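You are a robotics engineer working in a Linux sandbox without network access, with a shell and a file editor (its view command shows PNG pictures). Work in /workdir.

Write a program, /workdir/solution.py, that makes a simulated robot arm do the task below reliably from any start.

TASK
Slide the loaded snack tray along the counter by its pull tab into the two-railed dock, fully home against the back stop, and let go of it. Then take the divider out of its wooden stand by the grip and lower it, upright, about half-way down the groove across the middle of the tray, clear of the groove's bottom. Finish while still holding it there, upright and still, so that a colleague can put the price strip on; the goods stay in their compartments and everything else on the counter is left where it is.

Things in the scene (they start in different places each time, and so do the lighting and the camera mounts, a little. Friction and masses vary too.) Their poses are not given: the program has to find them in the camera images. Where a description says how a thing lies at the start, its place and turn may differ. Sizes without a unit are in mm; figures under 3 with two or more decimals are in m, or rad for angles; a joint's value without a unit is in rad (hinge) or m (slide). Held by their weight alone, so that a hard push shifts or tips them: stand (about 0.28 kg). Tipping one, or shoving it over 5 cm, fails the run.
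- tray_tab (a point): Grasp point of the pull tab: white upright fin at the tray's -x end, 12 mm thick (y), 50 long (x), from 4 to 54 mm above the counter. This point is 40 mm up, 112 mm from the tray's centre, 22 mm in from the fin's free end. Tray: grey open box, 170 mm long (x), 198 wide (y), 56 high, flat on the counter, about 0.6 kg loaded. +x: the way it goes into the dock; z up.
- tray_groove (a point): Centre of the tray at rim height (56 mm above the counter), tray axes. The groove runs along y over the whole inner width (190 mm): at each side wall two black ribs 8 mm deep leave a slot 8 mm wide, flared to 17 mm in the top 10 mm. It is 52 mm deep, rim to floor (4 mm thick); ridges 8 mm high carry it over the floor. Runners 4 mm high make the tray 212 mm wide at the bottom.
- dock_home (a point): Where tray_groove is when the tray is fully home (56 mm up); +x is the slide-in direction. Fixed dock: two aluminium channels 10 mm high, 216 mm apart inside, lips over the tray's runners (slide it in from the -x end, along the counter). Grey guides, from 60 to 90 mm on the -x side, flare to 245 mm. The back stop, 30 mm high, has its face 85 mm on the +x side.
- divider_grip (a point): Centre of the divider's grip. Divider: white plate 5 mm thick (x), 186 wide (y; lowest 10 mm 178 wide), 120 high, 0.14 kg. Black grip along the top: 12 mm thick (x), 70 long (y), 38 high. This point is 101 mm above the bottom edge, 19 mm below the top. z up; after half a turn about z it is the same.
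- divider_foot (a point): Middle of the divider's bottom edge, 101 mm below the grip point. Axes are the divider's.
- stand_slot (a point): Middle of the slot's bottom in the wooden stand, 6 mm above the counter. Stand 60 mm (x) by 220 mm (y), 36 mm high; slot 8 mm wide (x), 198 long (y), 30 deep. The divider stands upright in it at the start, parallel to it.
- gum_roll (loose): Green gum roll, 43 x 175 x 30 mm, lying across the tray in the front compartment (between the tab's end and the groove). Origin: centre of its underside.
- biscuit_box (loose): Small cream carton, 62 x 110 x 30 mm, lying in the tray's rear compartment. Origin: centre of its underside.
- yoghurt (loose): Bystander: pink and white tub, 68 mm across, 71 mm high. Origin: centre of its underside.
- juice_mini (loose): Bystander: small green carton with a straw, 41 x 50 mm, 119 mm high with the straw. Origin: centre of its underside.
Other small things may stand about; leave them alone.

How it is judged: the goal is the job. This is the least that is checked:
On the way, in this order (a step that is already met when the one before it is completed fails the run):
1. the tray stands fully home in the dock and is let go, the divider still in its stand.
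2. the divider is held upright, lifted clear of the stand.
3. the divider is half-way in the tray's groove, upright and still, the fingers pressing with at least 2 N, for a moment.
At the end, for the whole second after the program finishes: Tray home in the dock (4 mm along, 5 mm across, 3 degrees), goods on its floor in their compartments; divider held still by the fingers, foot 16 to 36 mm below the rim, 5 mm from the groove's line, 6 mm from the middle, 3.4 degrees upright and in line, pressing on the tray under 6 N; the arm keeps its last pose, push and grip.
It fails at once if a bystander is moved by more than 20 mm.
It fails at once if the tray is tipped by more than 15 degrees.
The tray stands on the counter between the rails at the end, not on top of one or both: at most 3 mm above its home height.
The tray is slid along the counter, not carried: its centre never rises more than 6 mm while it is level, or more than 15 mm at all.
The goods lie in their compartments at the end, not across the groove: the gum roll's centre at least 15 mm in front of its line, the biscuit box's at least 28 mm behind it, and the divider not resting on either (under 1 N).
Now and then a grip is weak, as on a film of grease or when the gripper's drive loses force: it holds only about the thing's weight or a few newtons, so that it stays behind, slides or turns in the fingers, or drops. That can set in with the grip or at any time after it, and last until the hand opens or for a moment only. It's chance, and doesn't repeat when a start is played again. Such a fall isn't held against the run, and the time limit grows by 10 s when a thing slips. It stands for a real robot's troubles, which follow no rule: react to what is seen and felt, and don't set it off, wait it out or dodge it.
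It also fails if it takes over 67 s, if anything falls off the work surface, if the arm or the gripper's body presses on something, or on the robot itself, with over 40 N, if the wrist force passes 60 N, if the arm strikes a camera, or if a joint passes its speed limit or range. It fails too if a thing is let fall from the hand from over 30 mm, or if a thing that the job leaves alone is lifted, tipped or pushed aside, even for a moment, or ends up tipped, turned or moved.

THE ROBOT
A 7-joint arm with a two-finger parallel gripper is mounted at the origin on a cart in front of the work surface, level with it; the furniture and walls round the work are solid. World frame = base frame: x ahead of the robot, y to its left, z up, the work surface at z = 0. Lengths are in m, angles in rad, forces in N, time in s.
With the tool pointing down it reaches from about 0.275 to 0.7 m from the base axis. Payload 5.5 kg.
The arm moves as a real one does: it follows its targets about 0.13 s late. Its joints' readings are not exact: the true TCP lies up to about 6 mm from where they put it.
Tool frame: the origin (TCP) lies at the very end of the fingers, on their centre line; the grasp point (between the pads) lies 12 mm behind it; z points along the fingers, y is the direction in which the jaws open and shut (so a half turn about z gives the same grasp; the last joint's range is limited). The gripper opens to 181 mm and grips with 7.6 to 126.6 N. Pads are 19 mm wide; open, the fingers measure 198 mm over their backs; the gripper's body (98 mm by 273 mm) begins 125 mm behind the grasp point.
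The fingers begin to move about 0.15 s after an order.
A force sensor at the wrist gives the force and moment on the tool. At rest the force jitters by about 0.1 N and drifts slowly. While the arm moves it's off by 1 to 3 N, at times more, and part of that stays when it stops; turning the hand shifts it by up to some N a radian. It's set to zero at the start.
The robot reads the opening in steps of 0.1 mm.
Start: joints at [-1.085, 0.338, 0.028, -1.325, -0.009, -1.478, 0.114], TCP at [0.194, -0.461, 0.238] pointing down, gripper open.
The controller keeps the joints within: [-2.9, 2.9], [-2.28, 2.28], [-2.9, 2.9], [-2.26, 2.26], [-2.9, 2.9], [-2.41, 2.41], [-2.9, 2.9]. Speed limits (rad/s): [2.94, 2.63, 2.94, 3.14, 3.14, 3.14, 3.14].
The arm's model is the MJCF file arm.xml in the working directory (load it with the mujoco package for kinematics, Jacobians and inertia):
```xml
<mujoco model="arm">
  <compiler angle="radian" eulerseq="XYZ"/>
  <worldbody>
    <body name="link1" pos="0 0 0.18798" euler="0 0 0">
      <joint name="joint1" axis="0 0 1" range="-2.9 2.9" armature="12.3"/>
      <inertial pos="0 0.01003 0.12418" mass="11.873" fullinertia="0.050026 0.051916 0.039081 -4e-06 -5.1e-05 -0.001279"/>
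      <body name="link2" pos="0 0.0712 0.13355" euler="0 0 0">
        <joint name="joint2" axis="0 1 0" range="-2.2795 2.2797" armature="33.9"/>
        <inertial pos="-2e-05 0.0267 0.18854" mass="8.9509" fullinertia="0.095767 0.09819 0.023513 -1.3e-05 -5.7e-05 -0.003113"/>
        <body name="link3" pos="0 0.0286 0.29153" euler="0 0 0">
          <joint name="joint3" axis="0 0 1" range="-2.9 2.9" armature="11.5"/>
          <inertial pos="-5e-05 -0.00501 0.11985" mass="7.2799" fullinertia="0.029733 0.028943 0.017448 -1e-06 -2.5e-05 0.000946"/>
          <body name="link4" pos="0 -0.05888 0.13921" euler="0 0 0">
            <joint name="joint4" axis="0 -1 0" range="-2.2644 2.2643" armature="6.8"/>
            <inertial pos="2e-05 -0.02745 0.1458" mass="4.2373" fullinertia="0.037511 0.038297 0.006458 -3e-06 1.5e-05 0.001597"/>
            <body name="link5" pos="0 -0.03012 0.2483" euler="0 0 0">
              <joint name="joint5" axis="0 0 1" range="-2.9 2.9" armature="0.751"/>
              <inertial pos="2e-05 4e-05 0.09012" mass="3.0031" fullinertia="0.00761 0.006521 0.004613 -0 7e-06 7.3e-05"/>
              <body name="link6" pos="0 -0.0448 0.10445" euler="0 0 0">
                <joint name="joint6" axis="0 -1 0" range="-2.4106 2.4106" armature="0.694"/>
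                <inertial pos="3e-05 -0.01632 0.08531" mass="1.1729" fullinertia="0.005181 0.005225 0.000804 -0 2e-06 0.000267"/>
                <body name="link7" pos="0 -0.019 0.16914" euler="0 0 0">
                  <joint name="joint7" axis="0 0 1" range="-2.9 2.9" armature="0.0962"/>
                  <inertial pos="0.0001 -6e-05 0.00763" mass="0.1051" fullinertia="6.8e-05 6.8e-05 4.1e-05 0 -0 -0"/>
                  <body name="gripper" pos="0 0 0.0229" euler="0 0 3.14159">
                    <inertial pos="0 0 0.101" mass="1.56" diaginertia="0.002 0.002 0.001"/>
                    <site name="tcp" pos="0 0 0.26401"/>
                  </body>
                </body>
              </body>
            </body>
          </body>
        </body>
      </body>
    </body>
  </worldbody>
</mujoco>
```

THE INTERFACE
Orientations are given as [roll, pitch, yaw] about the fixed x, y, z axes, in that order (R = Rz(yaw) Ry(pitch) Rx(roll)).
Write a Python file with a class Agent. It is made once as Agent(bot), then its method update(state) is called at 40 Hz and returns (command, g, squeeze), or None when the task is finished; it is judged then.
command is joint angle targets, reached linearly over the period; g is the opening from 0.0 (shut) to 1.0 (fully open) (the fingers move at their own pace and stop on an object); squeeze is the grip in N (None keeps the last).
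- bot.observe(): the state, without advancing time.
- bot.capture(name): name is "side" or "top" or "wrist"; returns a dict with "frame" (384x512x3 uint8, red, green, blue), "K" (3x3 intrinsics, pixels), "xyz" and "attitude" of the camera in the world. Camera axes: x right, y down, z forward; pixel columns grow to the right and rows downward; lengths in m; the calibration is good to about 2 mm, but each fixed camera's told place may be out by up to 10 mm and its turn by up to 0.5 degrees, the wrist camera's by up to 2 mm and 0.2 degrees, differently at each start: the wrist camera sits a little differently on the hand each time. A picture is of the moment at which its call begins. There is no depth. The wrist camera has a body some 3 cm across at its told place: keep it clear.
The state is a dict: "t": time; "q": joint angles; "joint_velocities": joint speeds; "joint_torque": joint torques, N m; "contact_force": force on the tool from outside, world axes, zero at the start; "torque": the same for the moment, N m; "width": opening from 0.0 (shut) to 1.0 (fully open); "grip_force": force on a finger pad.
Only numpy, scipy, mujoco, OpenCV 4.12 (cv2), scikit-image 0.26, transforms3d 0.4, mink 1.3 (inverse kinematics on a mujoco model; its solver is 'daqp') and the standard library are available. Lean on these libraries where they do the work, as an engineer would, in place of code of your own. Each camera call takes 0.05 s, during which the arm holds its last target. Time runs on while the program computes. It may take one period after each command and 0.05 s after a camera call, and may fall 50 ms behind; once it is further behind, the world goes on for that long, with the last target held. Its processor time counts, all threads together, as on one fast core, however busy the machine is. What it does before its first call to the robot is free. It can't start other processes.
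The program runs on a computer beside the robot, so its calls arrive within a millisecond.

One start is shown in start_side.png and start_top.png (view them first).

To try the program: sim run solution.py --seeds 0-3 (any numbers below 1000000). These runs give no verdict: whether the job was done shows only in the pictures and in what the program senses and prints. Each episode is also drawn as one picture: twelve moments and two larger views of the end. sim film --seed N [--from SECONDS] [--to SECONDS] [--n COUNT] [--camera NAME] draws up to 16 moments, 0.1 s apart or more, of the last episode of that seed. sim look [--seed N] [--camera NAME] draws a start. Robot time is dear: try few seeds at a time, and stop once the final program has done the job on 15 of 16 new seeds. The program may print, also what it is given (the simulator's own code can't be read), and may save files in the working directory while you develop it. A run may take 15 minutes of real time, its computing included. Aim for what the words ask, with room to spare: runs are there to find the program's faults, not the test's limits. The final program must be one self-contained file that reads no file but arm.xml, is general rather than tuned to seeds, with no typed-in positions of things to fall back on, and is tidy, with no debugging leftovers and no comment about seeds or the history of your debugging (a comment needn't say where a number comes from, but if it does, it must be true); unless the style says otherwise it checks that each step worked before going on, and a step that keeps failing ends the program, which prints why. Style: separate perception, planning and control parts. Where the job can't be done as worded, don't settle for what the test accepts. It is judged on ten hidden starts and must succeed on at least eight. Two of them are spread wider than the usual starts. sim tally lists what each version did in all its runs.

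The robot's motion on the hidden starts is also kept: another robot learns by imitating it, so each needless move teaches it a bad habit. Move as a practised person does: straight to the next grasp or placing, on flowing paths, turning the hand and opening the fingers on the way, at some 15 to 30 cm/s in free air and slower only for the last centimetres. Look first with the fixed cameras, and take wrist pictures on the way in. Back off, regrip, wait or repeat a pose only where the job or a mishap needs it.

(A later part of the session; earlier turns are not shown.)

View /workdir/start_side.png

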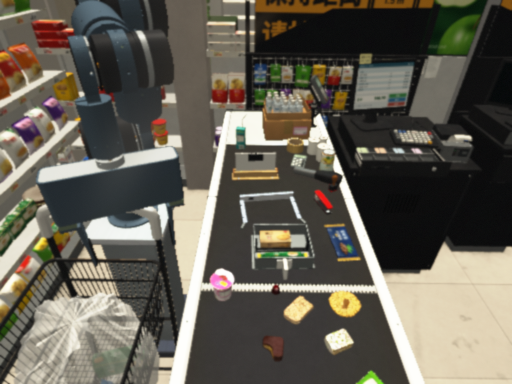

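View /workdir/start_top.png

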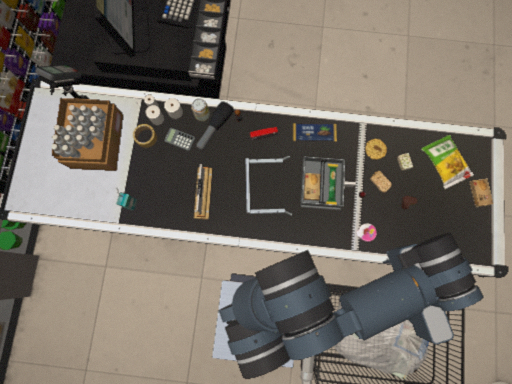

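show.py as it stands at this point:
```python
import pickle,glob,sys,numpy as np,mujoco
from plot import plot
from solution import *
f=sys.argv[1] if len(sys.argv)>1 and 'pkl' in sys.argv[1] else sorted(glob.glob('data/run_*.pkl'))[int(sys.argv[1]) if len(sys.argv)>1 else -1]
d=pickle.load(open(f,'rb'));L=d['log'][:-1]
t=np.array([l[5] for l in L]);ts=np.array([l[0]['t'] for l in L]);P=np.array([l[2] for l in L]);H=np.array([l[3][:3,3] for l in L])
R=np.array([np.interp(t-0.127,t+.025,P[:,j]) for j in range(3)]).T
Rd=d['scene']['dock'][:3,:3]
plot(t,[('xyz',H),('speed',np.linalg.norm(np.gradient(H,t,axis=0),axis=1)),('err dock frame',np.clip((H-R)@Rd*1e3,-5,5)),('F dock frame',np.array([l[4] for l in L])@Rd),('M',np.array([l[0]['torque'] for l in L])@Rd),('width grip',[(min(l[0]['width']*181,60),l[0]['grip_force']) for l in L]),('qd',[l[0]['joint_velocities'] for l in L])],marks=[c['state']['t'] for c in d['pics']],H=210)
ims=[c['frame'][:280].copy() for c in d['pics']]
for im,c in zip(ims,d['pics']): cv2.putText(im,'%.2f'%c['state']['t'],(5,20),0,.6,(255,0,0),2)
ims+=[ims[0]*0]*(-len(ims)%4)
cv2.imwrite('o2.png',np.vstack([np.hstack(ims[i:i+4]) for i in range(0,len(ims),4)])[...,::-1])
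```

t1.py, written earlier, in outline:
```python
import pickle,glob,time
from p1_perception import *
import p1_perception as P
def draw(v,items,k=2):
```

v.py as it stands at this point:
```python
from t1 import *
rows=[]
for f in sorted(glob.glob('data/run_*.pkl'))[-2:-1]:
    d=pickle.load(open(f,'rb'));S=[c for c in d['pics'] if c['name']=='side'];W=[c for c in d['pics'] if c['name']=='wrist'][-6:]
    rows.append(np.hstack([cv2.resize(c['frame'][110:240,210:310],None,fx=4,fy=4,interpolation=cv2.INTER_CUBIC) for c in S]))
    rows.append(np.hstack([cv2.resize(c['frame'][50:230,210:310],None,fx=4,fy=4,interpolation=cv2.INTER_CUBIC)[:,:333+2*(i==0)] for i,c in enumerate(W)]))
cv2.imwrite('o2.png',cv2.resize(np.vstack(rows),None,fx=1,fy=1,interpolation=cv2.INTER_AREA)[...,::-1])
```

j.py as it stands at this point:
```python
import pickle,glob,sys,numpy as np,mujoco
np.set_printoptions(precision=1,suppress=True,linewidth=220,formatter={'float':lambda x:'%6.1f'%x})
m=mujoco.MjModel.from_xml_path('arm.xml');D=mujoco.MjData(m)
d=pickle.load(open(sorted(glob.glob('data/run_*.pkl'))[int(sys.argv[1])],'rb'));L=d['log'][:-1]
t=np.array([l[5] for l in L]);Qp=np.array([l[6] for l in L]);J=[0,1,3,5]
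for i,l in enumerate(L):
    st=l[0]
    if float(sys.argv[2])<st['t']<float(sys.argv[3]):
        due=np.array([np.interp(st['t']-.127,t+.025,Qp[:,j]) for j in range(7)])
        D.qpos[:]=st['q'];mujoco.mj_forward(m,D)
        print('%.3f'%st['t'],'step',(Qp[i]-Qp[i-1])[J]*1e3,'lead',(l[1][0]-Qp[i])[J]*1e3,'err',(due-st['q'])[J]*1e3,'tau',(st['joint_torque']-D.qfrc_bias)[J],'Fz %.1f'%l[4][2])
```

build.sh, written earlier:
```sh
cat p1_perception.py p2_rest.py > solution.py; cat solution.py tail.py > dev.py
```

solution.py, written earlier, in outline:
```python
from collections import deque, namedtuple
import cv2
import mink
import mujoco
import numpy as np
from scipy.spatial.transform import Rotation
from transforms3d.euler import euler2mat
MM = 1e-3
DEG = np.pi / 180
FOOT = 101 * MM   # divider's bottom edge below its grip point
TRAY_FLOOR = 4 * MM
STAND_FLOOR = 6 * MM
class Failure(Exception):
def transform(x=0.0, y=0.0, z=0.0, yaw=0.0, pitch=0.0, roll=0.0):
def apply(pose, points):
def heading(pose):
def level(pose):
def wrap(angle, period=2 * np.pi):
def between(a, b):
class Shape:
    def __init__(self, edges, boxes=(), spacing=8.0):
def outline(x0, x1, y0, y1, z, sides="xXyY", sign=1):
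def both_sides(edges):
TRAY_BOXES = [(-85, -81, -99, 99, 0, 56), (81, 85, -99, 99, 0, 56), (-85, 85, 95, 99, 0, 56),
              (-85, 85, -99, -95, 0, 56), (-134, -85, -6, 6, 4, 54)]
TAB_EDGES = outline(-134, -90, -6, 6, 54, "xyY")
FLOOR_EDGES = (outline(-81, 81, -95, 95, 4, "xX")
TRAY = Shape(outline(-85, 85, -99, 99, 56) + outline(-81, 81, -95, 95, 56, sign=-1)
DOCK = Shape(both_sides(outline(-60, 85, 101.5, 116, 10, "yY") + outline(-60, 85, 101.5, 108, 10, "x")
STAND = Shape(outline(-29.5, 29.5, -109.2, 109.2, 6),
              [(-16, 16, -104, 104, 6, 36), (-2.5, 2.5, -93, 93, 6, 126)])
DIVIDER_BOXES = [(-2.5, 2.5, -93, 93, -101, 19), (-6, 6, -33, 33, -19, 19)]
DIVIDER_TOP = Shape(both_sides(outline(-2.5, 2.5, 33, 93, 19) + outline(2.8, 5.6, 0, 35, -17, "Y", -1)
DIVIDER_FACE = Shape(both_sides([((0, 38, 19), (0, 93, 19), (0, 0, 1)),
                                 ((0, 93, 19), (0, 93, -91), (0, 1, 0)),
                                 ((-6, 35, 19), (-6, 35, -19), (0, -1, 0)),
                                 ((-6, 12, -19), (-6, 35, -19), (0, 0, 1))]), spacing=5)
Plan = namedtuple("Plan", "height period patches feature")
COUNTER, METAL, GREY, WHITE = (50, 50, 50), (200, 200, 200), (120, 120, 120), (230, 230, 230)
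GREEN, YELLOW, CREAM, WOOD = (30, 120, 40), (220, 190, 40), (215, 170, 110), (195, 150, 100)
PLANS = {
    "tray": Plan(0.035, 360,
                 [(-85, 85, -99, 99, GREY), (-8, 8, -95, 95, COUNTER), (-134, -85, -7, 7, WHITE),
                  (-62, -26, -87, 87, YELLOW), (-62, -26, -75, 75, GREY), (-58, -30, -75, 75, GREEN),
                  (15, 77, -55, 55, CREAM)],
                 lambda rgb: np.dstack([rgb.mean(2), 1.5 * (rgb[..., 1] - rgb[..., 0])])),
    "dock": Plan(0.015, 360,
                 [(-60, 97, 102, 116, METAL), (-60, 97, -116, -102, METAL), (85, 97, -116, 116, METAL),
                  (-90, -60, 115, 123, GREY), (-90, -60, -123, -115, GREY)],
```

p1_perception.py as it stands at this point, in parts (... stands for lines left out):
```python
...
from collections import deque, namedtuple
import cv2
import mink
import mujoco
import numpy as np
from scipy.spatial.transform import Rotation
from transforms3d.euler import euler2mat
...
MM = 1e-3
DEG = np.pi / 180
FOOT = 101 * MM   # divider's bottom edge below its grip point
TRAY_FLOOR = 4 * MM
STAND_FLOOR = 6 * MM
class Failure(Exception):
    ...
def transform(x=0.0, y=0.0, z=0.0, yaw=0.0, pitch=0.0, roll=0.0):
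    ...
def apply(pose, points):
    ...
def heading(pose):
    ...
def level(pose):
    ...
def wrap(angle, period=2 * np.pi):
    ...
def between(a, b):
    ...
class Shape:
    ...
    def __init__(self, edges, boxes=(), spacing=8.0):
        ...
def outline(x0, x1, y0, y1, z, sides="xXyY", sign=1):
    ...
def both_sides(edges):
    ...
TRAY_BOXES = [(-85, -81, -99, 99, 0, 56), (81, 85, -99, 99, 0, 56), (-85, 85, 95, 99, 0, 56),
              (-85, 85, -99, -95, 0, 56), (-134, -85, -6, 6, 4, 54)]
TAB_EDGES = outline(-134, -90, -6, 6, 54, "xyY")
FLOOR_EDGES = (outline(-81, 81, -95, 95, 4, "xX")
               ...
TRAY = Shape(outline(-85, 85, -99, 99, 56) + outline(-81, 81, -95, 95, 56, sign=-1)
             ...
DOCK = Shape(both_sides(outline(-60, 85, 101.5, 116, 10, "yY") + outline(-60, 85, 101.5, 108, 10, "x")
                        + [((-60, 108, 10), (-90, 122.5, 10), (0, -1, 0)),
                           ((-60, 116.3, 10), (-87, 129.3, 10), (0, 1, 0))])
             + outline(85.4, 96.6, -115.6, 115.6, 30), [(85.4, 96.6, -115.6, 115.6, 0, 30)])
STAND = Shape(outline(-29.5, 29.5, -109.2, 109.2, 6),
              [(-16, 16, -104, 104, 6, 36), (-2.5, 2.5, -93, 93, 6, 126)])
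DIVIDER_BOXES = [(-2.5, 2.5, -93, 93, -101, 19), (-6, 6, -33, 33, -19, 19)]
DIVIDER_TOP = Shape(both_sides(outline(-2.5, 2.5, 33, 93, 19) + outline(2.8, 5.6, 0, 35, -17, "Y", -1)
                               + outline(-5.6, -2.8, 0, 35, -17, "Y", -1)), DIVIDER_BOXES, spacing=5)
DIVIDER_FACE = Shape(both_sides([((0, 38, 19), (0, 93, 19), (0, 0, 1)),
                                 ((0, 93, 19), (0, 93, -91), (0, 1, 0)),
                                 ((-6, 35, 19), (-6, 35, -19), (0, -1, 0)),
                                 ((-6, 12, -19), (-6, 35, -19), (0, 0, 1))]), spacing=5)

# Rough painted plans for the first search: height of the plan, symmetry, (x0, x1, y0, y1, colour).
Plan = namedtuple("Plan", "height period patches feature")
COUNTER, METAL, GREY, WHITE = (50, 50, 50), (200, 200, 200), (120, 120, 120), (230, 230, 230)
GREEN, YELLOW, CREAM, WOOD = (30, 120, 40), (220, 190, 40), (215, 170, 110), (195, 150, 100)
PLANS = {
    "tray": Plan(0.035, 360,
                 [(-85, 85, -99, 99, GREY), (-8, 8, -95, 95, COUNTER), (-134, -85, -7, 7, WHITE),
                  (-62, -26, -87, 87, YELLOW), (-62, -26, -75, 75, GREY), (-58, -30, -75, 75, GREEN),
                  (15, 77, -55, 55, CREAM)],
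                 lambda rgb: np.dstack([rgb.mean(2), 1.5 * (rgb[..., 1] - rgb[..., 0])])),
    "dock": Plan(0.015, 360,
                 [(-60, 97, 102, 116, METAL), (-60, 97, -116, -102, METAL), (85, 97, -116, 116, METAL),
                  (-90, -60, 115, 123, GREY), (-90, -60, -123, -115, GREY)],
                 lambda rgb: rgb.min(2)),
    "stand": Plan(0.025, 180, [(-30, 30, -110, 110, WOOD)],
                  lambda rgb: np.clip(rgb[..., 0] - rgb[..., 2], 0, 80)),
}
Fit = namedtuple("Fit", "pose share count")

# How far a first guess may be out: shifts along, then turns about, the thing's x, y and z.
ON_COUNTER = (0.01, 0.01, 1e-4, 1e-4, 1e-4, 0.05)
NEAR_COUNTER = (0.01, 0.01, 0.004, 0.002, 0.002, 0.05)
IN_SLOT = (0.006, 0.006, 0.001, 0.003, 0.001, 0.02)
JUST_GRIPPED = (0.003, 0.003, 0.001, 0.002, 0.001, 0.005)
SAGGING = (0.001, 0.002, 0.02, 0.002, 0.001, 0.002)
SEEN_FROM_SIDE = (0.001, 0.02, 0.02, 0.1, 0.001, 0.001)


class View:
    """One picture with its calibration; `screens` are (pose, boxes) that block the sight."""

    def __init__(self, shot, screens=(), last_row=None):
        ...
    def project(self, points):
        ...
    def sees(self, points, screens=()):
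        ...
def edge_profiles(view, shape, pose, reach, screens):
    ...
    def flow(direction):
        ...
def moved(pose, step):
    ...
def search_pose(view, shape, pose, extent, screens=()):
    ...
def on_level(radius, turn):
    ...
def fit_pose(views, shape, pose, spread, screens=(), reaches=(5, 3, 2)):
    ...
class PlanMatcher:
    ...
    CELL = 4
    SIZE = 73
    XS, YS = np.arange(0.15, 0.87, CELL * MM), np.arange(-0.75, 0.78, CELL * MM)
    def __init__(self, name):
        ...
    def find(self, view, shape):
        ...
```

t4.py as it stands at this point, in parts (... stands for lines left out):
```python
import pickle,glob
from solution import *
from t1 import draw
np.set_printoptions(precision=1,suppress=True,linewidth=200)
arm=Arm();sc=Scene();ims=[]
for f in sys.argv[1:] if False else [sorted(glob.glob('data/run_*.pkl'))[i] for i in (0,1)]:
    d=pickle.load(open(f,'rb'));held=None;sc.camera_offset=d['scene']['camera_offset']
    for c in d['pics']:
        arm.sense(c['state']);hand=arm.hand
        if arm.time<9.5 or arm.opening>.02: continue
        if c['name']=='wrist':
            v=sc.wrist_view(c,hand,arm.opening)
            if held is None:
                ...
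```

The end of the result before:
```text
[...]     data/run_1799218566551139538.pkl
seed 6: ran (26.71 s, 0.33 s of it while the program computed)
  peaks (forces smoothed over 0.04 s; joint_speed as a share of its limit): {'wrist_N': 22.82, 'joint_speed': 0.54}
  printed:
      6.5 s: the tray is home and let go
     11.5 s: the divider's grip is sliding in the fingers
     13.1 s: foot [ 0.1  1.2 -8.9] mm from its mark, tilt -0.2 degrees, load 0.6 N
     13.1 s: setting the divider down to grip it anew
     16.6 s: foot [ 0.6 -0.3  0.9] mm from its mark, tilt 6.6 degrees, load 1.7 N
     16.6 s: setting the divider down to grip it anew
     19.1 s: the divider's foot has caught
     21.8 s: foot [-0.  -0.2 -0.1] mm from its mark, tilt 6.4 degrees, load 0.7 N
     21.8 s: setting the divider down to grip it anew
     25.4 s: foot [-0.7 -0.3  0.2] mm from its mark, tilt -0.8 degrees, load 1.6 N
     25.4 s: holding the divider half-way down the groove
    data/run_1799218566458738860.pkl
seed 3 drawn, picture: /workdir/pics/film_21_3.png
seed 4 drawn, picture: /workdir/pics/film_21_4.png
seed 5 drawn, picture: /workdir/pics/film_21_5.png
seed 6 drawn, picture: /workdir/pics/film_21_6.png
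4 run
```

```bash
cd /workdir; python show.py data/run_1799218566458738860.pkl; cat > v.py <<'E'
from t1 import *
import sys
d=pickle.load(open(sys.argv[1],'rb'));t0=float(sys.argv[2])
S=[c for c in d['pics'] if c['name']=='side'];W=[c for c in d['pics'] if c['name']=='wrist' and c['state']['t']>t0]
def lab(im,c): im=im.copy();cv2.putText(im,'%.2f'%c['state']['t'],(3,15),0,.5,(255,0,0),2);return im
def pad(im): return np.pad(im,((0,0),(0,max(0,2000-im.shape[1])),(0,0)))[:,:2000]
rows=[]
if S:
    u=View(S[0]).project(d['scene']['tray'][:3,3]+[0,0,.06]).astype(int)
    rows=[pad(np.hstack([lab(cv2.resize(c['frame'][u[1]-45:u[1]+40,u[0]-45:u[0]+45],None,fx=3.6,fy=3.6,interpolation=cv2.INTER_CUBIC),c) for c in S]))]
for i in range(0,len(W),11): rows.append(pad(np.hstack([lab(cv2.resize(c['frame'][30:250,230:290],None,fx=3,fy=3,interpolation=cv2.INTER_CUBIC),c) for c in W[i:i+11]])))
cv2.imwrite('o2.png',np.vstack(rows)[...,::-1])
E
python v.py data/run_1799218566458738860.pkl 9.5
```

View /workdir/o2.png

View /workdir/o.png

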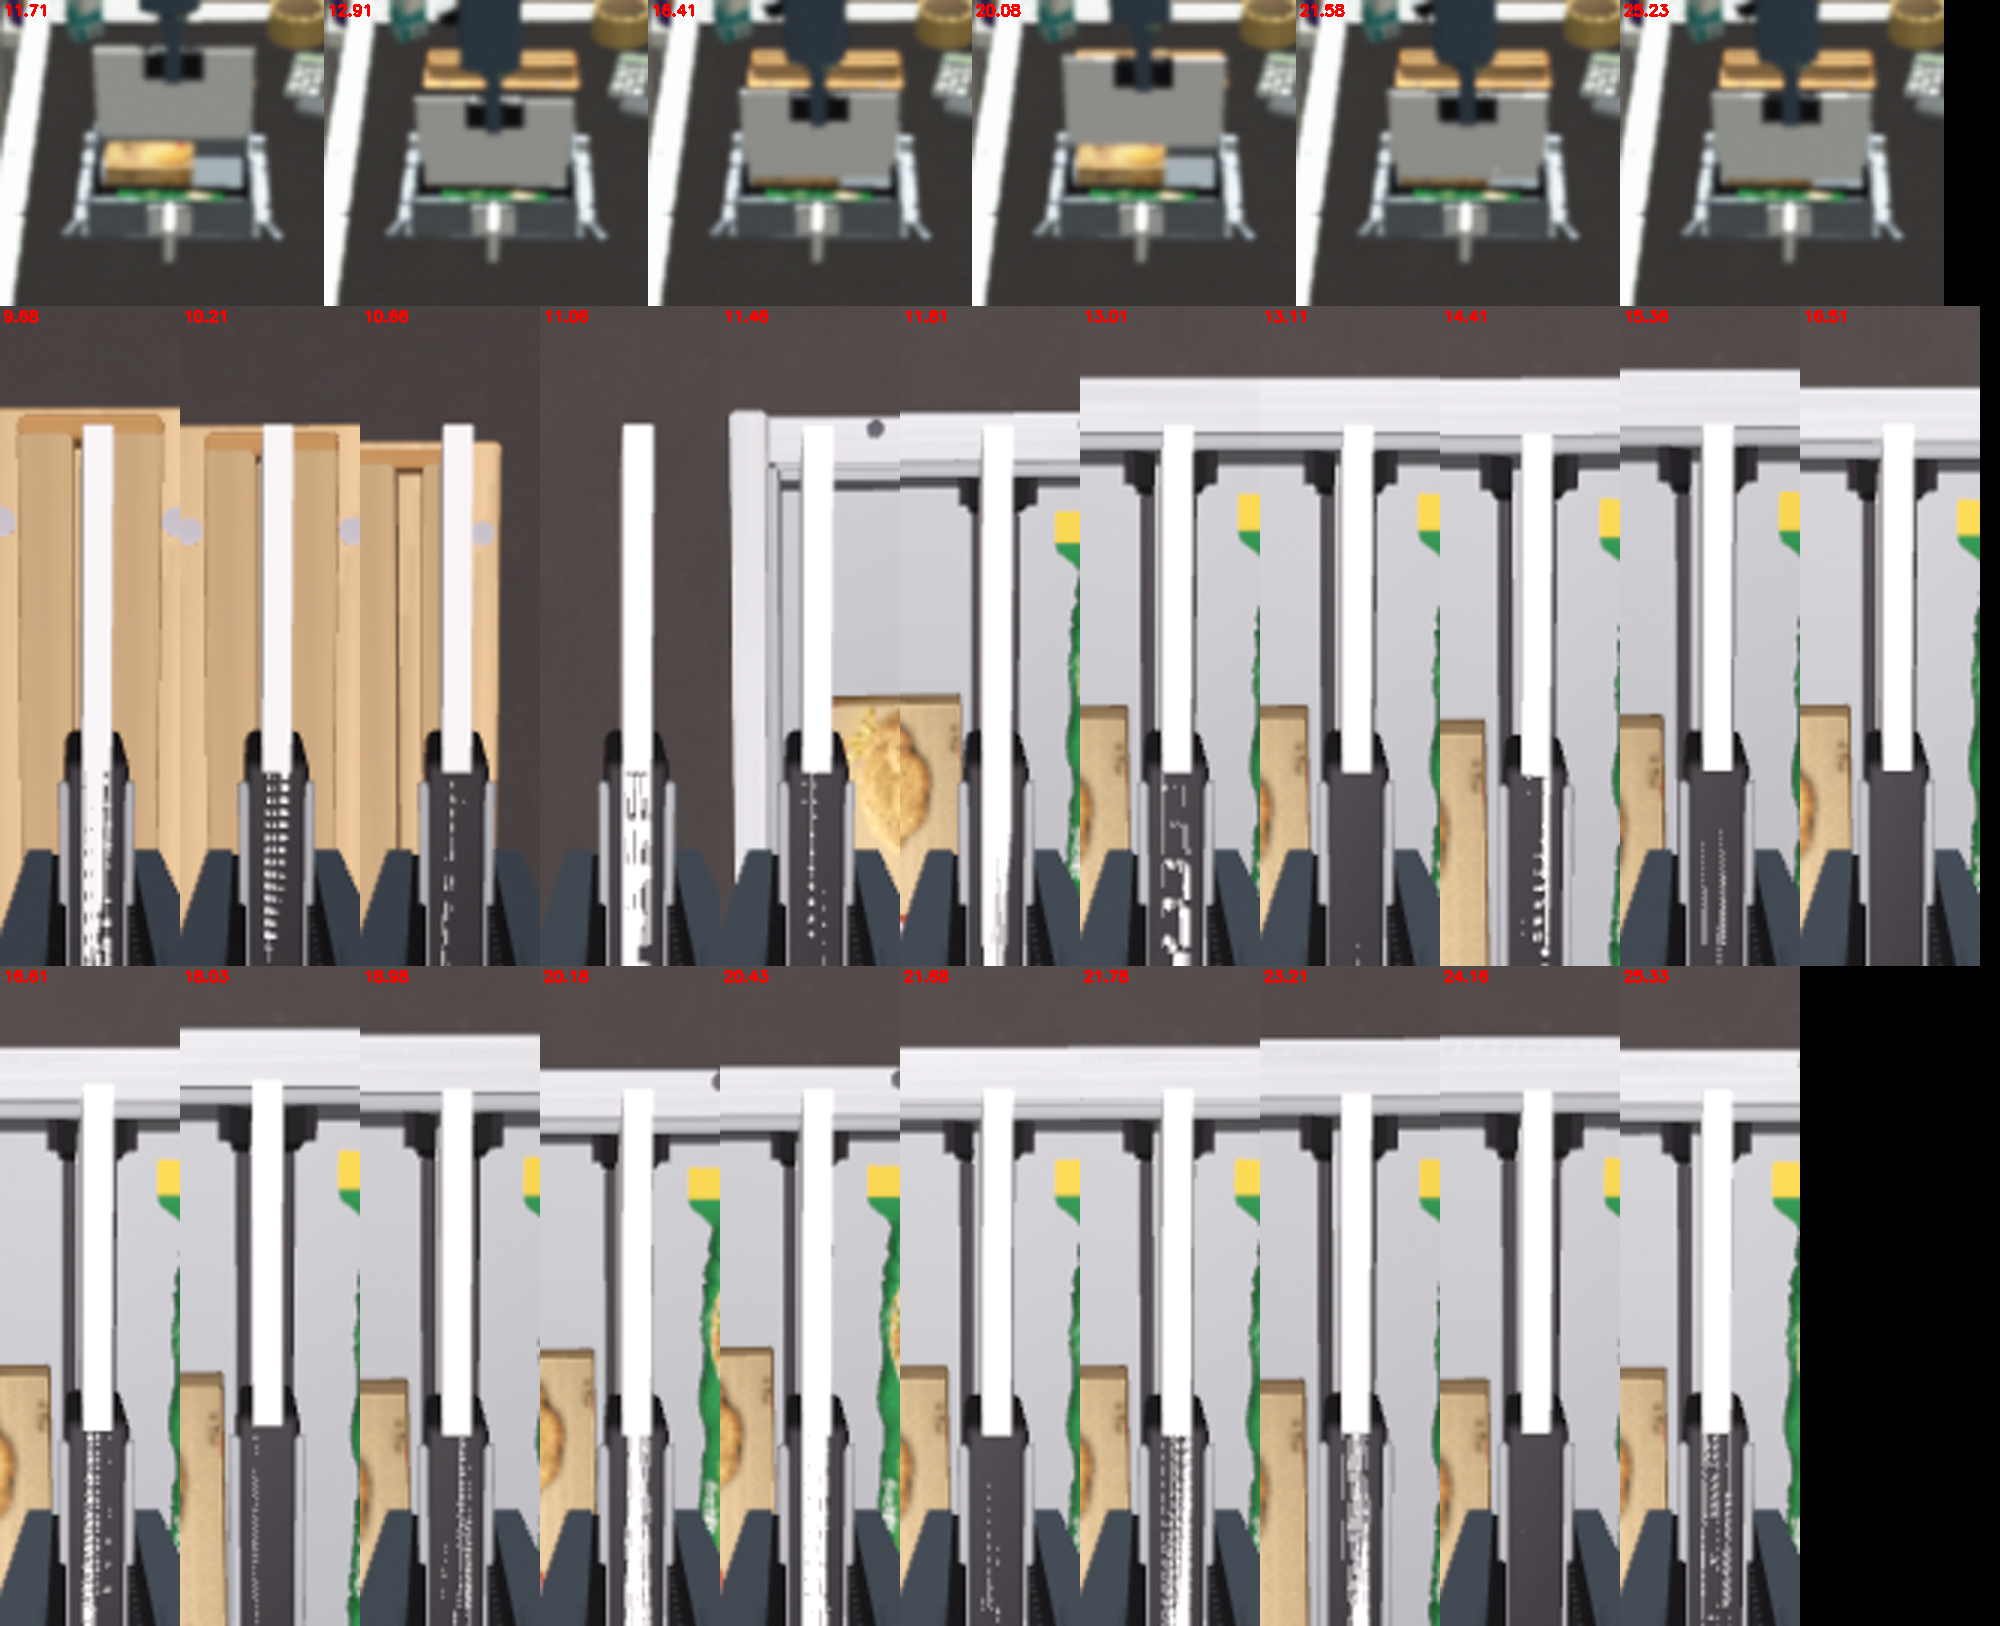

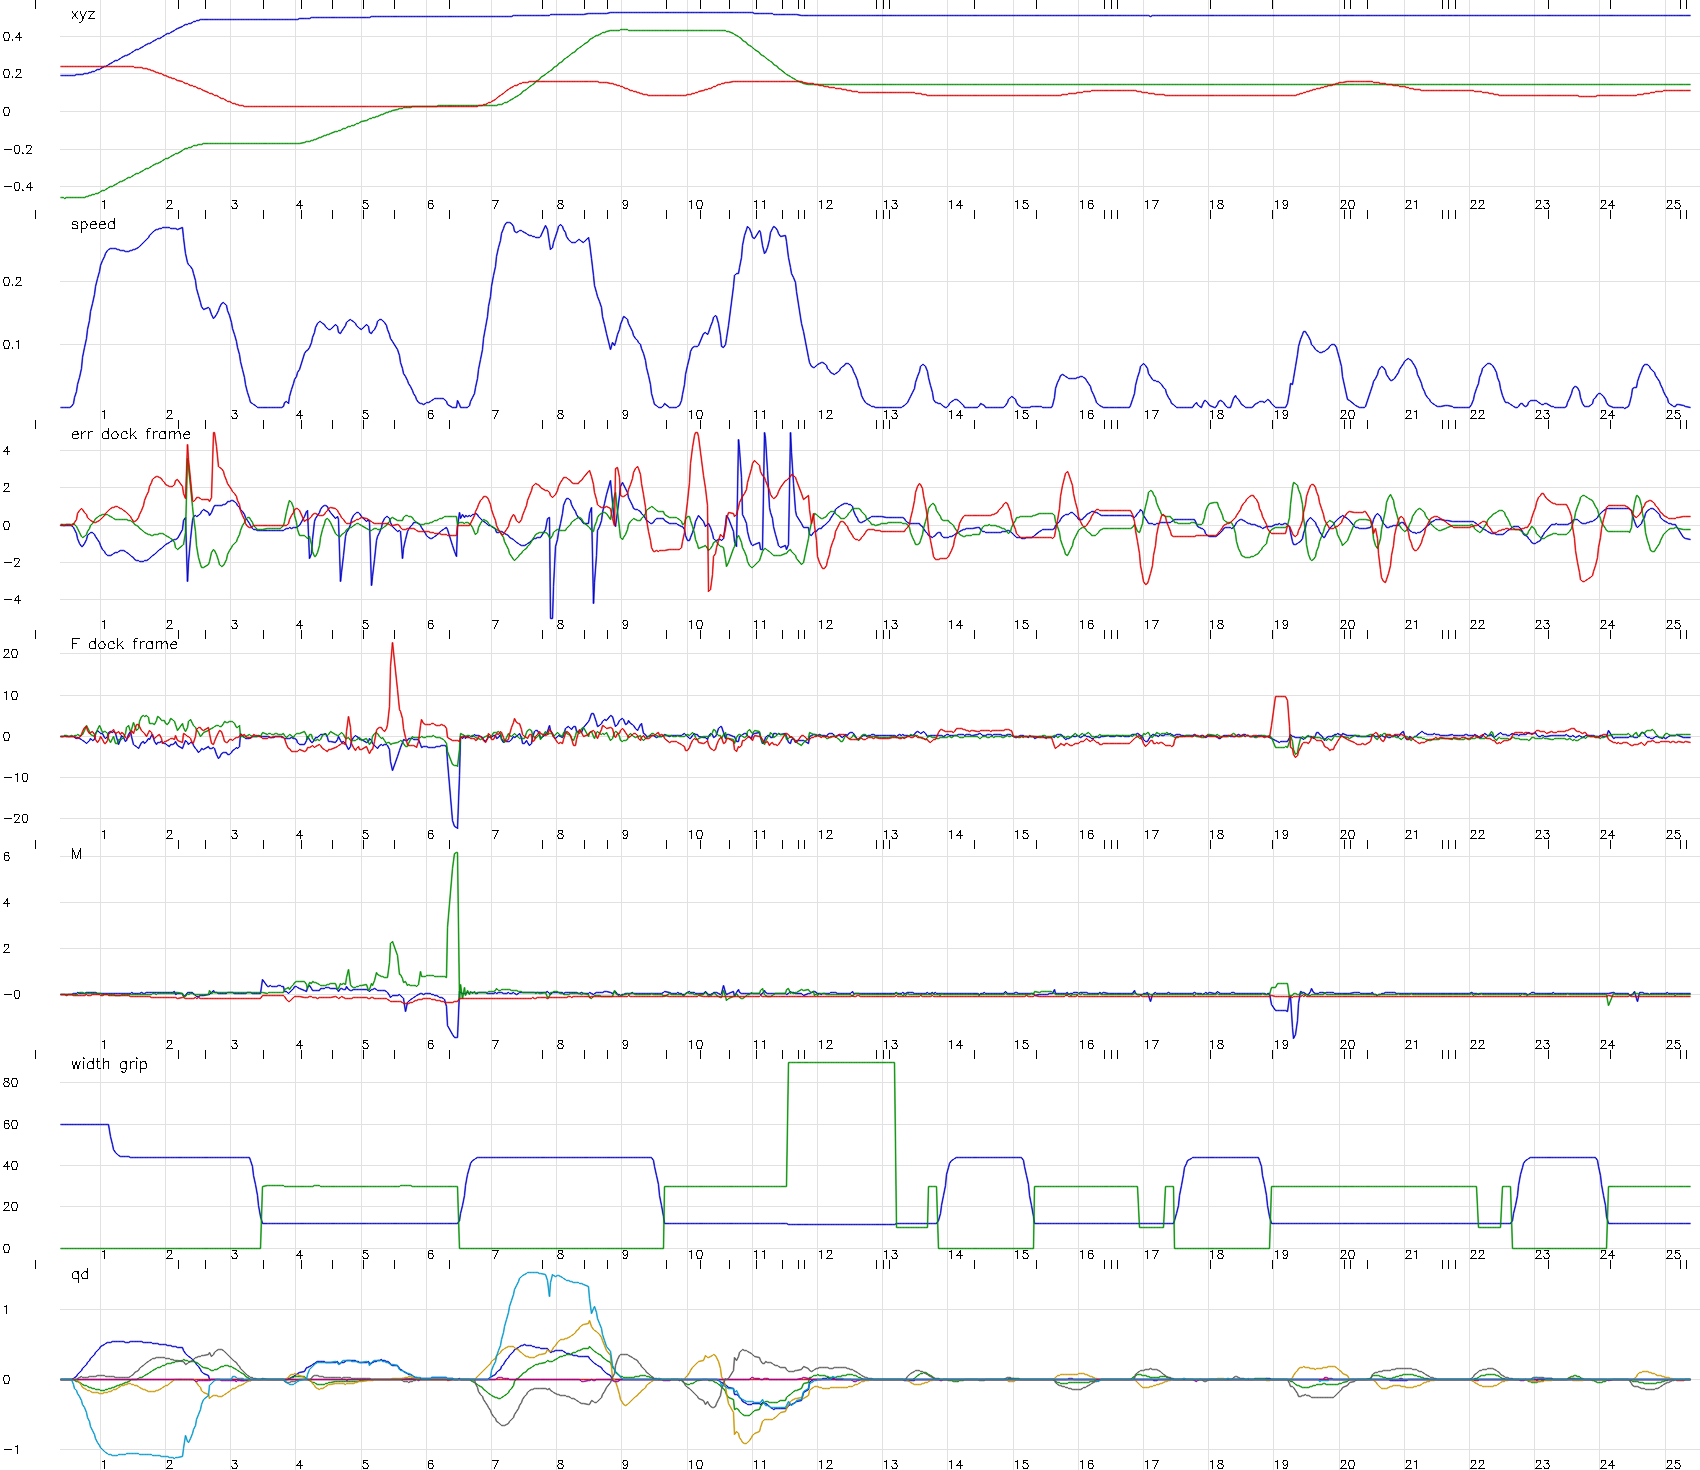

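```bash
cd /workdir; ls data/run_*; python j.py 3 5.1 5.7;echo; python j.py 3 9.65 10.2; echo; python j.py 3 16.65 17.1
```

```text
data/run_1799218086448333600.pkl
data/run_1799218201273822193.pkl
data/run_1799218201279372681.pkl
data/run_1799218566458738860.pkl
data/run_1799218566551139538.pkl
data/run_1799218566579736901.pkl
data/run_1799218566625027228.pkl
5.108 step [   6.4   -0.0   -0.1    0.0] lead [  -1.5   -0.1   -0.0    0.2] err [  -0.8    0.5   -0.0   -0.0] tau [   5.7  -31.3  -19.1    4.6] Fz -3.6
5.133 step [   6.4    0.0   -0.0    0.0] lead [  -1.4    0.1   -0.1    0.2] err [  -0.5    0.3   -0.1   -0.1] tau [  10.1  -31.9  -19.2    4.5] Fz -4.1
5.158 step [   6.4    0.1    0.1   -0.0] lead [  -0.2    0.5    0.4    0.0] err [   6.1    0.0   -0.5    0.0] tau [  20.1  -32.7  -19.4    4.6] Fz -3.3
5.183 step [   6.4    0.1    0.1   -0.1] lead [   0.8    1.3    1.5   -0.3] err [   5.2   -0.0   -0.4    0.0] tau [  22.4  -32.8  -19.4    4.7] Fz -3.1
5.208 step [   6.4    0.1    0.2   -0.1] lead [   1.2    2.3    3.2   -0.8] err [   3.3   -0.1   -0.3    0.1] tau [  23.6  -31.4  -18.9    4.7] Fz -1.3
5.233 step [   6.4    0.2    0.3   -0.1] lead [   1.1    3.6    5.5   -1.6] err [   1.2   -0.1   -0.3    0.1] tau [  24.7  -27.4  -18.4    4.7] Fz 1.5
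5.258 step [   6.3    0.2    0.4   -0.2] lead [   0.9    5.2    5.8   -2.6] err [   0.9   -0.2   -0.4    0.1] tau [  24.0  -20.5  -15.0    4.5] Fz 2.0
5.283 step [   6.2    0.2    0.4   -0.2] lead [   0.7    6.7    5.4   -3.7] err [   0.4   -0.1   -0.4    0.1] tau [  21.5  -10.5   -9.0    4.0] Fz 2.0
5.308 step [   6.0    0.2    0.5   -0.2] lead [   0.4    6.2    5.0   -4.1] err [  -0.1   -0.1   -0.4    0.1] tau [  18.7    2.5   -2.6    3.2] Fz 2.1
5.333 step [   5.7    0.3    0.5   -0.2] lead [   0.0    5.9    4.7   -3.9] err [  -0.6   -0.0   -0.2    0.1] tau [  16.3   17.9    2.4    2.1] Fz 1.6
5.358 step [   5.4    0.3    0.5   -0.2] lead [  -0.3    5.5    4.4   -3.7] err [  -1.0    0.1   -0.0   -0.0] tau [  14.5   29.8    6.3    0.8] Fz 1.2
5.383 step [   5.1    0.3    0.5   -0.3] lead [  -0.6    5.2    4.3   -3.5] err [  -1.3    0.3    0.3   -0.1] tau [  13.2   36.8    9.9   -0.5] Fz 1.8
5.408 step [   4.7    0.3    0.5   -0.3] lead [  -0.9    5.0    4.1   -3.3] err [  -1.3    0.4    0.6   -0.3] tau [  12.2   40.7   13.4   -1.6] Fz 2.8
5.433 step [   4.2    0.2    0.6   -0.3] lead [  -1.1    4.8    4.1   -3.2] err [  -1.2    0.6    1.0   -0.5] tau [  11.5   42.1   17.1   -2.6] Fz 7.1
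5.458 step [   3.8    0.1    0.6   -0.5] lead [  -1.2    4.6    4.1   -3.2] err [  -0.9    0.7    1.4   -0.7] tau [  12.6   40.6   18.5   -3.0] Fz 16.8
5.483 step [   6.2    0.3    1.0   -0.7] lead [  -1.2    4.4    4.1   -3.1] err [  -0.6    0.8    1.7   -1.0] tau [  13.7   40.8   17.1   -3.3] Fz 22.9
5.508 step [   4.5    0.4    0.7   -0.3] lead [  -1.0    4.3    4.2   -3.2] err [  -0.1    1.0    1.8   -1.2] tau [  13.6   40.3   16.4   -3.7] Fz 11.3
5.583 step [   1.7    0.1    0.3   -0.2] lead [  -0.9    4.2    4.3   -3.3] err [   0.2    1.3    2.5   -2.1] tau [   4.4   34.7   19.1   -5.0] Fz 6.5
5.608 step [   1.5    0.1    0.3   -0.2] lead [  -0.7    4.1    4.4   -3.5] err [   0.2    1.3    2.8   -2.5] tau [   5.6   34.4   19.3   -5.3] Fz 6.1
5.633 step [   1.3    0.1    0.2   -0.1] lead [  -0.1    4.0    4.6   -3.7] err [   3.1    1.4    3.4   -3.1] tau [   9.2   34.0   19.6   -5.0] Fz 4.2
5.658 step [   1.1    0.1    0.2   -0.1] lead [   0.3    3.9    4.7   -3.8] err [   2.1    1.3    3.3   -2.7] tau [   9.3   36.8   22.0   -5.0] Fz 1.8
5.683 step [   0.9    0.1    0.1   -0.1] lead [   0.4    3.8    4.7   -3.8] err [   1.0    1.2    3.0   -2.2] tau [   9.5   37.2   22.7   -5.5] Fz -0.4

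9.658 step [   0.0    0.0    0.0    0.0] lead [  -0.6   -1.5    0.1   -0.2] err [  -0.6   -1.9    0.2   -0.6] tau [ -13.3   -6.1  -14.6    3.7] Fz -0.6
9.683 step [   0.0    0.0    0.0    0.0] lead [  -0.6   -1.6    0.1   -0.3] err [  -0.6   -1.9    0.2   -0.6] tau [ -13.8   -9.5  -14.4    3.5] Fz -1.6
9.758 step [   0.0   -0.0    0.0   -0.0] lead [  -0.6   -1.7    0.3   -0.5] err [  -0.6   -1.9    0.2   -0.6] tau [ -15.5  -18.6  -13.8    2.9] Fz -1.4
9.783 step [   0.0   -0.0    0.1   -0.2] lead [  -0.6   -2.0    1.5   -1.6] err [  -0.6   -1.9    0.2   -0.6] tau [ -16.0  -21.5  -13.7    2.7] Fz -1.3
9.808 step [   0.0   -0.1    0.4   -0.5] lead [  -0.6   -2.9    4.6   -4.4] err [  -0.6   -1.9    0.2   -0.6] tau [ -16.5  -24.7  -13.3    2.5] Fz -1.3
9.833 step [   0.0   -0.2    0.7   -0.9] lead [  -0.5   -4.6    6.8   -5.1] err [  -0.6   -1.9    0.2   -0.6] tau [ -16.4  -29.1  -11.8    2.0] Fz -1.3
9.858 step [   0.0   -0.3    1.1   -1.4] lead [  -0.5   -7.1    6.4   -4.9] err [  -0.5   -1.9    0.2   -0.6] tau [ -15.6  -36.1   -6.8    0.8] Fz -1.5
9.883 step [   0.0   -0.4    1.7   -2.0] lead [  -0.4   -9.2    6.0   -4.6] err [  -0.4   -1.9    0.2   -0.6] tau [ -14.5  -45.5    1.6   -1.2] Fz -1.6
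9.908 step [   0.0   -0.5    2.3   -2.8] lead [  -0.3   -8.7    5.7   -4.4] err [  -0.2   -1.7    0.2   -0.6] tau [ -13.9  -56.1   10.0   -3.4] Fz -1.9
9.933 step [   0.0   -0.6    2.9   -3.6] lead [  -0.1   -8.2    5.4   -4.2] err [  -0.1   -1.1    0.3   -0.7] tau [ -13.2  -64.5   17.7   -5.5] Fz -2.1
9.958 step [   0.0   -0.8    3.6   -4.4] lead [   0.1   -7.5    5.2   -3.9] err [   0.1   -0.2    0.7   -0.3] tau [ -12.8  -63.2   26.2   -5.8] Fz -2.5
9.983 step [   0.0   -0.9    4.4   -5.3] lead [   0.2   -6.7    5.0   -3.5] err [   0.2    1.0    1.1    0.7] tau [ -12.5  -54.1   31.1   -5.3] Fz -3.4
10.008 step [   0.1   -1.0    5.1   -6.1] lead [   0.3   -5.6    4.9   -2.8] err [   0.2    2.4    1.2    2.0] tau [ -12.4  -44.0   33.1   -4.9] Fz -3.4
10.033 step [   0.1   -1.1    5.9   -7.0] lead [   0.3   -4.5    4.6   -2.0] err [   0.2    3.8    0.8    3.1] tau [ -11.7  -34.8   33.2   -4.8] Fz -2.7
10.058 step [   0.1   -1.1    6.7   -7.8] lead [   0.4   -3.3    4.2   -1.2] err [   0.3    4.9    0.1    3.8] tau [ -10.9  -27.7   32.5   -5.0] Fz -2.1
10.083 step [   0.1   -1.1    7.4   -8.5] lead [   0.4   -2.2    3.7   -0.4] err [   0.3    5.7   -0.8    4.3] tau [ -10.2  -22.8   31.5   -5.2] Fz -1.0
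10.108 step [   0.1   -1.1    8.0   -9.1] lead [   0.4   -1.2    3.0    0.3] err [   0.3    6.1   -1.7    4.4] tau [  -9.5  -20.2   30.5   -5.4] Fz -0.6
10.133 step [   0.1   -1.1    8.6   -9.7] lead [   0.5   -0.3    2.3    0.9] err [   0.4    6.1   -2.6    4.3] tau [  -8.8  -19.6   29.7   -5.5] Fz -0.7
10.158 step [   0.1   -1.0    9.1  -10.1] lead [   0.5    0.3    1.5    1.4] err [   0.4    5.7   -3.3    4.1] tau [  -8.0  -21.0   29.3   -5.6] Fz -0.9
10.183 step [   0.2   -1.6   19.1  -20.8] lead [   0.5    0.8    0.7    1.7] err [   0.5    5.0   -3.7    3.7] tau [  -7.2  -24.0   29.1   -5.7] Fz -1.4

16.683 step [  -0.0    0.0   -0.0    0.0] lead [  -0.8    1.3   -0.6    0.5] err [  -0.8    1.2   -0.5    0.4] tau [  -2.0   11.8   12.4   -3.0] Fz -1.7
16.708 step [  -0.0    0.1   -0.1    0.2] lead [  -0.8    2.1   -1.9    2.0] err [  -0.8    1.2   -0.5    0.4] tau [  -2.7   13.8   12.1   -2.8] Fz -1.7
16.733 step [  -0.0    0.2   -0.4    0.6] lead [  -0.8    4.2   -5.3    5.2] err [  -0.8    1.2   -0.5    0.4] tau [  -3.5   16.2   11.5   -2.7] Fz -1.7
16.758 step [  -0.0    0.4   -0.7    1.1] lead [  -0.8    8.0   -7.0    4.9] err [  -0.8    1.2   -0.5    0.4] tau [  -4.2   21.1    9.6   -2.1] Fz -1.7
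16.783 step [  -0.0    0.6   -1.1    1.7] lead [  -0.8    8.5   -6.6    4.6] err [  -0.8    1.2   -0.5    0.4] tau [  -5.0   32.4    4.0   -0.6] Fz -1.7
16.808 step [  -0.0    0.8   -1.5    2.4] lead [  -0.8    8.0   -6.2    4.4] err [  -0.8    1.2   -0.5    0.4] tau [  -5.7   50.6   -4.7    1.5] Fz -1.6
16.833 step [  -0.0    1.1   -1.9    3.0] lead [  -0.9    7.5   -5.9    4.2] err [  -0.8    0.8   -0.5    0.5] tau [  -6.5   61.1  -13.0    3.7] Fz -1.1
16.858 step [  -0.0    1.3   -2.2    3.5] lead [  -0.9    6.9   -5.6    4.0] err [  -0.8   -0.0   -0.6    0.6] tau [  -7.4   58.9  -20.7    5.8] Fz -0.6
16.883 step [  -0.0    1.4   -2.4    3.9] lead [  -0.9    6.2   -5.4    3.7] err [  -0.8   -1.1   -0.9    0.2] tau [  -8.3   51.2  -26.4    5.9] Fz -0.3
16.908 step [  -0.0    1.5   -2.5    4.0] lead [  -1.0    5.3   -5.1    3.2] err [  -0.8   -2.3   -1.0   -0.9] tau [  -9.2   43.3  -28.5    5.2] Fz -0.0
16.933 step [  -0.0    1.5   -2.6    4.1] lead [  -1.0    4.3   -4.9    2.6] err [  -0.8   -3.4   -0.8   -2.0] tau [ -10.1   36.2  -28.5    4.8] Fz 0.1
16.958 step [  -0.0    1.5   -2.5    4.1] lead [  -1.0    3.2   -4.5    1.9] err [  -0.8   -4.3   -0.4   -2.7] tau [ -11.1   30.5  -27.2    4.7] Fz -0.2
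16.983 step [  -0.0    1.6   -2.5    4.1] lead [  -1.0    2.2   -4.1    1.2] err [  -0.8   -4.9    0.2   -3.0] tau [ -12.1   26.2  -25.3    4.7] Fz -1.0
17.008 step [  -0.0    1.6   -2.5    4.1] lead [  -1.1    1.3   -3.6    0.7] err [  -0.8   -5.2    0.8   -2.9] tau [ -13.1   23.3  -23.2    4.7] Fz -1.9
17.033 step [  -0.0    1.6   -2.5    4.1] lead [  -1.1    0.6   -3.0    0.3] err [  -0.8   -5.2    1.3   -2.4] tau [ -14.1   21.9  -21.3    4.8] Fz -2.4
17.058 step [  -0.0    1.6   -2.4    4.0] lead [  -1.1    0.0   -2.5    0.1] err [  -0.9   -4.8    1.8   -1.8] tau [ -15.1   22.1  -19.8    4.9] Fz -2.1
17.083 step [  -0.0    1.5   -2.3    3.8] lead [  -1.1   -0.4   -1.9    0.0] err [  -0.9   -4.3    2.1   -1.3] tau [ -16.1   23.7  -18.9    4.9] Fz -1.6
```

```bash
cd /workdir; python - <<'E'
s=open('p1_perception.py').read()
a=s.index('DIVIDER_TOP = ');b=s.index('# Rough painted')
s=s[:a]+'''GRIP_END_EDGES = (outline(-2.5, 2.5, 33, 93, 19, "y") + outline(2.8, 5.6, 0, 35, -17, "Y", -1)
                  + outline(-5.6, -2.8, 0, 35, -17, "Y", -1))
GRIP_END = Shape(both_sides(GRIP_END_EDGES), DIVIDER_BOXES)
DIVIDER_TOP = Shape(both_sides(outline(-2.5, 2.5, 33, 93, 19, "xXY") + GRIP_END_EDGES), DIVIDER_BOXES, spacing=5)
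DIVIDER_FACE = Shape(both_sides([((0, 93, 19), (0, 93, -91), (0, 1, 0)),
                                 ((-6, 35, 19), (-6, 35, -19), (0, -1, 0)),
                                 ((-6, 12, -19), (-6, 35, -19), (0, 0, 1))]), spacing=5)

'''+s[b:]
s=s.replace("SAGGING = (0.001, 0.002, 0.02, 0.002, 0.001, 0.002)","SAGGING = (1e-4, 1e-4, 0.02, 1e-4, 1e-4, 1e-4)")
open('p1_perception.py','w').write(s)
E
sh build.sh; cat > t4.py <<'E'
import pickle,glob,sys
from solution import *
np.set_printoptions(precision=1,suppress=True,linewidth=200)
arm=Arm();sc=Scene()
def sag(v,pose):
    c,J=edge_profiles(v,GRIP_END,pose,14,())
    return c,J
for f in sorted(glob.glob('data/run_*.pkl')):
    d=pickle.load(open(f,'rb'));held=None;sc.camera_offset=d['scene']['camera_offset'];print(f)
    L=d['log'];T=np.array([l[0]['t'] for l in L]);Wd=np.array([l[0]['width']*181 for l in L]);tp=0
    for c in d['pics']:
        arm.sense(c['state']);hand=arm.hand
        if (Wd[(T>tp)&(T<arm.time)]>20).any(): held=None
        tp=arm.time
        if arm.time<9 or not .008<arm.opening<.02: continue
        if c['name']=='wrist':
            v=sc.wrist_view(c,hand,arm.opening)
            if held is None:
                held=divider_just_gripped(v,hand,transform(z=.015 if '086448' in f else .019,yaw=np.pi/2));z0=hand[2,3];print('  base',held[:3,3]*1e3)
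            C,J=sag(v,hand@held);zs=np.arange(-36,9)*1e-3
            votes=np.array([np.interp(14+zs*J[i,2],np.arange(29),np.clip(C[i],0,60)) for i in range(len(C))]).mean(0)
            votes2=np.array([np.interp(14+zs*J[i,2],np.arange(29),np.sqrt(np.clip(C[i],0,None))) for i in range(len(C))]).mean(0)
            print('  %.2f lift %5.1f'%(arm.time,(hand[2,3]-z0)*1e3),'n',len(C),'best %d %.0f at0 %.0f'%(zs[votes.argmax()]*1e3,votes.max(),votes[36]),' sqrt best %d %.1f at0 %.1f'%(zs[votes2.argmax()]*1e3,votes2.max(),votes2[36]))
        else:
            v=View(c);o=[]
            for a in (0,-5,9):
                g=hand@held@transform(roll=a*DEG)
                p=search_pose(v,DIVIDER_FACE,g,(0,.024,.024,12*DEG,0,0));fit=fit_pose([v],DIVIDER_FACE,p,SEEN_FROM_SIDE,reaches=(2,2,2))
                o.append('%.1f (%.2f)'%(fit.pose[2,1]/DEG,fit.share))
            print('        side lift %.0f'%((hand[2,3]-z0)*1e3),between(hand@held,fit.pose)[:3,3]*1e3,o)
E
python t4.py
```

```text
data/run_1799218086448333600.pkl
  base [-0.6 -0.2 15.4]
  9.73 lift   0.0 n 8 best 0 43 at0 43  sqrt best 0 6.8 at0 6.8
  10.18 lift   7.5 n 8 best -8 45 at0 19  sqrt best -8 7.1 at0 3.5
data/run_1799218201273822193.pkl
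  base [ 0.4 -0.1 19.5]
  10.47 lift   0.0 n 8 best 0 43 at0 43  sqrt best 0 7.4 at0 7.4
        side lift -0 [-0.   7.8 13.4] ['0.0 (0.71)', '-0.8 (0.64)', '0.1 (0.69)']
  11.02 lift   9.3 n 8 best 0 60 at0 60  sqrt best 0 10.6 at0 10.6
        side lift 60 [-0.   8.2 13.2] ['0.4 (0.56)', '0.3 (0.56)', '0.4 (0.53)']
  11.52 lift  67.8 n 8 best 0 41 at0 41  sqrt best 0 6.7 at0 6.7
        side lift 72 [ 0.   8.8 12.3] ['-0.2 (0.61)', '-0.1 (0.63)', '-0.0 (0.61)']
  13.02 lift  74.1 n 8 best 0 60 at0 60  sqrt best 0 12.0 at0 12.0
  13.47 lift  72.6 n 8 best 0 59 at0 59  sqrt best 0 10.6 at0 10.6
        side lift 72 [-0.2  4.9 13. ] ['0.1 (0.89)', '0.0 (0.89)', '-0.2 (0.90)']
  15.07 lift  23.4 n 8 best 0 47 at0 47  sqrt best 0 8.3 at0 8.3
        side lift 23 [ 0.   4.5 14.1] ['10.3 (0.60)', '-4.4 (0.69)', '4.4 (0.69)']
data/run_1799218201279372681.pkl
data/run_1799218566458738860.pkl
  base [ 0.4 -0.1 19.4]
  9.68 lift   0.0 n 8 best 0 43 at0 43  sqrt best 0 6.3 at0 6.3
  10.21 lift  22.2 n 8 best 3 54 at0 52  sqrt best 0 8.4 at0 8.4
  10.66 lift  71.7 n 8 best 0 60 at0 60  sqrt best 0 10.1 at0 10.1
  11.06 lift  75.7 n 8 best 0 43 at0 43  sqrt best 0 6.7 at0 6.7
  11.46 lift  74.3 n 8 best 0 60 at0 60  sqrt best 0 10.7 at0 10.7
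        side lift 74 [ 0.1 -8.  14.6] ['-0.7 (1.00)', '-0.6 (1.00)', '-0.7 (1.00)']
  11.81 lift  69.7 n 8 best 4 26 at0 25  sqrt best 4 4.3 at0 4.2
        side lift 16 [ 0.  -8.4 14.4] ['4.8 (0.61)', '4.5 (0.63)', '5.6 (0.67)']
  13.01 lift  15.7 n 8 best 0 53 at0 53  sqrt best 0 9.3 at0 9.3
  13.11 lift  15.7 n 8 best 0 54 at0 54  sqrt best 0 9.4 at0 9.4
  base [ 0.5 -0.1 19.4]
  15.36 lift   0.0 n 8 best 0 56 at0 56  sqrt best 0 11.0 at0 11.0
        side lift 27 [ 0.1 -8.9 14.2] ['5.5 (0.66)', '-5.0 (0.70)', '5.3 (0.61)']
  16.51 lift  27.1 n 8 best 2 49 at0 49  sqrt best 0 9.4 at0 9.4
  16.61 lift  27.1 n 8 best 0 49 at0 49  sqrt best 0 8.6 at0 8.6
  base [-0.3 -0.  19.6]
  18.98 lift   0.0 n 8 best 2 45 at0 45  sqrt best 0 8.7 at0 8.7
        side lift 73 [ 0.  -8.6 13.8] ['-0.1 (0.91)', '0.0 (0.89)', '-0.0 (0.84)']
  20.18 lift  74.6 n 8 best 0 47 at0 47  sqrt best 0 7.1 at0 7.1
  20.43 lift  74.5 n 8 best 0 33 at0 33  sqrt best 0 5.7 at0 5.7
        side lift 26 [ 0.  -8.8 13.3] ['6.4 (0.59)', '-4.9 (0.67)', '5.8 (0.69)']
  21.68 lift  26.0 n 8 best 0 55 at0 55  sqrt best 0 10.7 at0 10.7
  21.78 lift  25.9 n 8 best 0 55 at0 55  sqrt best 0 10.1 at0 10.1
  base [-0.3 -0.1 18.8]
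  24.16 lift   0.0 n 8 best 0 45 at0 45  sqrt best 0 8.6 at0 8.6
        side lift 26 [ 0.1 -9.2 15. ] ['6.7 (0.60)', '-5.5 (0.67)', '5.8 (0.64)']
  25.33 lift  25.6 n 8 best 0 58 at0 58  sqrt best 0 10.7 at0 10.7
data/run_1799218566551139538.pkl
  base [-0.3 -0.2 19.7]
  10.12 lift   0.0 n 8 best 0 60 at0 60  sqrt best 0 11.1 at0 11.1
  10.65 lift  20.3 n 8 best 0 60 at0 60  sqrt best 0 9.8 at0 9.8
  11.18 lift  72.3 n 8 best 0 53 at0 53  sqrt best 0 9.9 at0 9.9
  11.57 lift  74.0 n 8 best 0 51 at0 51  sqrt best 0 8.8 at0 8.8
  11.97 lift  73.3 n 8 best 0 51 at0 51  sqrt best 0 8.8 at0 8.8
  12.38 lift  73.0 n 8 best 0 55 at0 55  sqrt best 0 10.1 at0 10.1
  12.62 lift  72.6 n 8 best 0 56 at0 56  sqrt best 0 9.4 at0 9.4
        side lift 24 [ 0.   4.4 15.1] ['10.4 (0.53)', '-4.3 (0.67)', '4.6 (0.67)']
  13.93 lift  24.0 n 8 best 0 60 at0 60  sqrt best 0 10.4 at0 10.4
data/run_1799218566579736901.pkl
  base [-0.6 -0.2 19.5]
  9.53 lift   0.0 n 8 best 0 60 at0 60  sqrt best 0 10.4 at0 10.4
  10.05 lift  19.7 n 8 best 0 60 at0 60  sqrt best 0 10.2 at0 10.2
  10.62 lift  72.7 n 8 best 0 52 at0 52  sqrt best 0 9.8 at0 9.8
  11.03 lift  72.5 n 8 best 0 60 at0 60  sqrt best 0 10.6 at0 10.6
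  11.28 lift  72.6 n 8 best 0 53 at0 53  sqrt best 0 9.7 at0 9.7
        side lift 25 [ 0.1 -7.3  0.2] ['-5.8 (0.67)', '-4.3 (0.76)', '-3.3 (0.71)']
  12.57 lift  25.5 n 8 best 0 52 at0 52  sqrt best 0 8.9 at0 8.9
data/run_1799218566625027228.pkl
  base [ 0.4 -0.  19.2]
  10.18 lift   0.0 n 8 best 0 47 at0 47  sqrt best 0 7.0 at0 7.0
  10.70 lift  21.8 n 8 best 0 57 at0 57  sqrt best 0 9.1 at0 9.1
  11.40 lift  73.9 n 8 best 0 35 at0 35  sqrt best 0 6.7 at0 6.7
  11.80 lift  74.3 n 8 best 0 37 at0 37  sqrt best 0 7.5 at0 7.5
  12.20 lift  74.6 n 8 best 0 37 at0 37  sqrt best 0 6.9 at0 6.9
  12.60 lift  73.9 n 8 best 0 60 at0 60  sqrt best 0 9.4 at0 9.4
  12.85 lift  74.3 n 8 best 0 36 at0 36  sqrt best 2 6.0 at0 6.0
        side lift 25 [-0.   3.   2.2] ['4.6 (0.61)', '5.3 (0.66)', '5.1 (0.63)']
  14.15 lift  24.6 n 8 best 0 36 at0 36  sqrt best 0 6.4 at0 6.4
```

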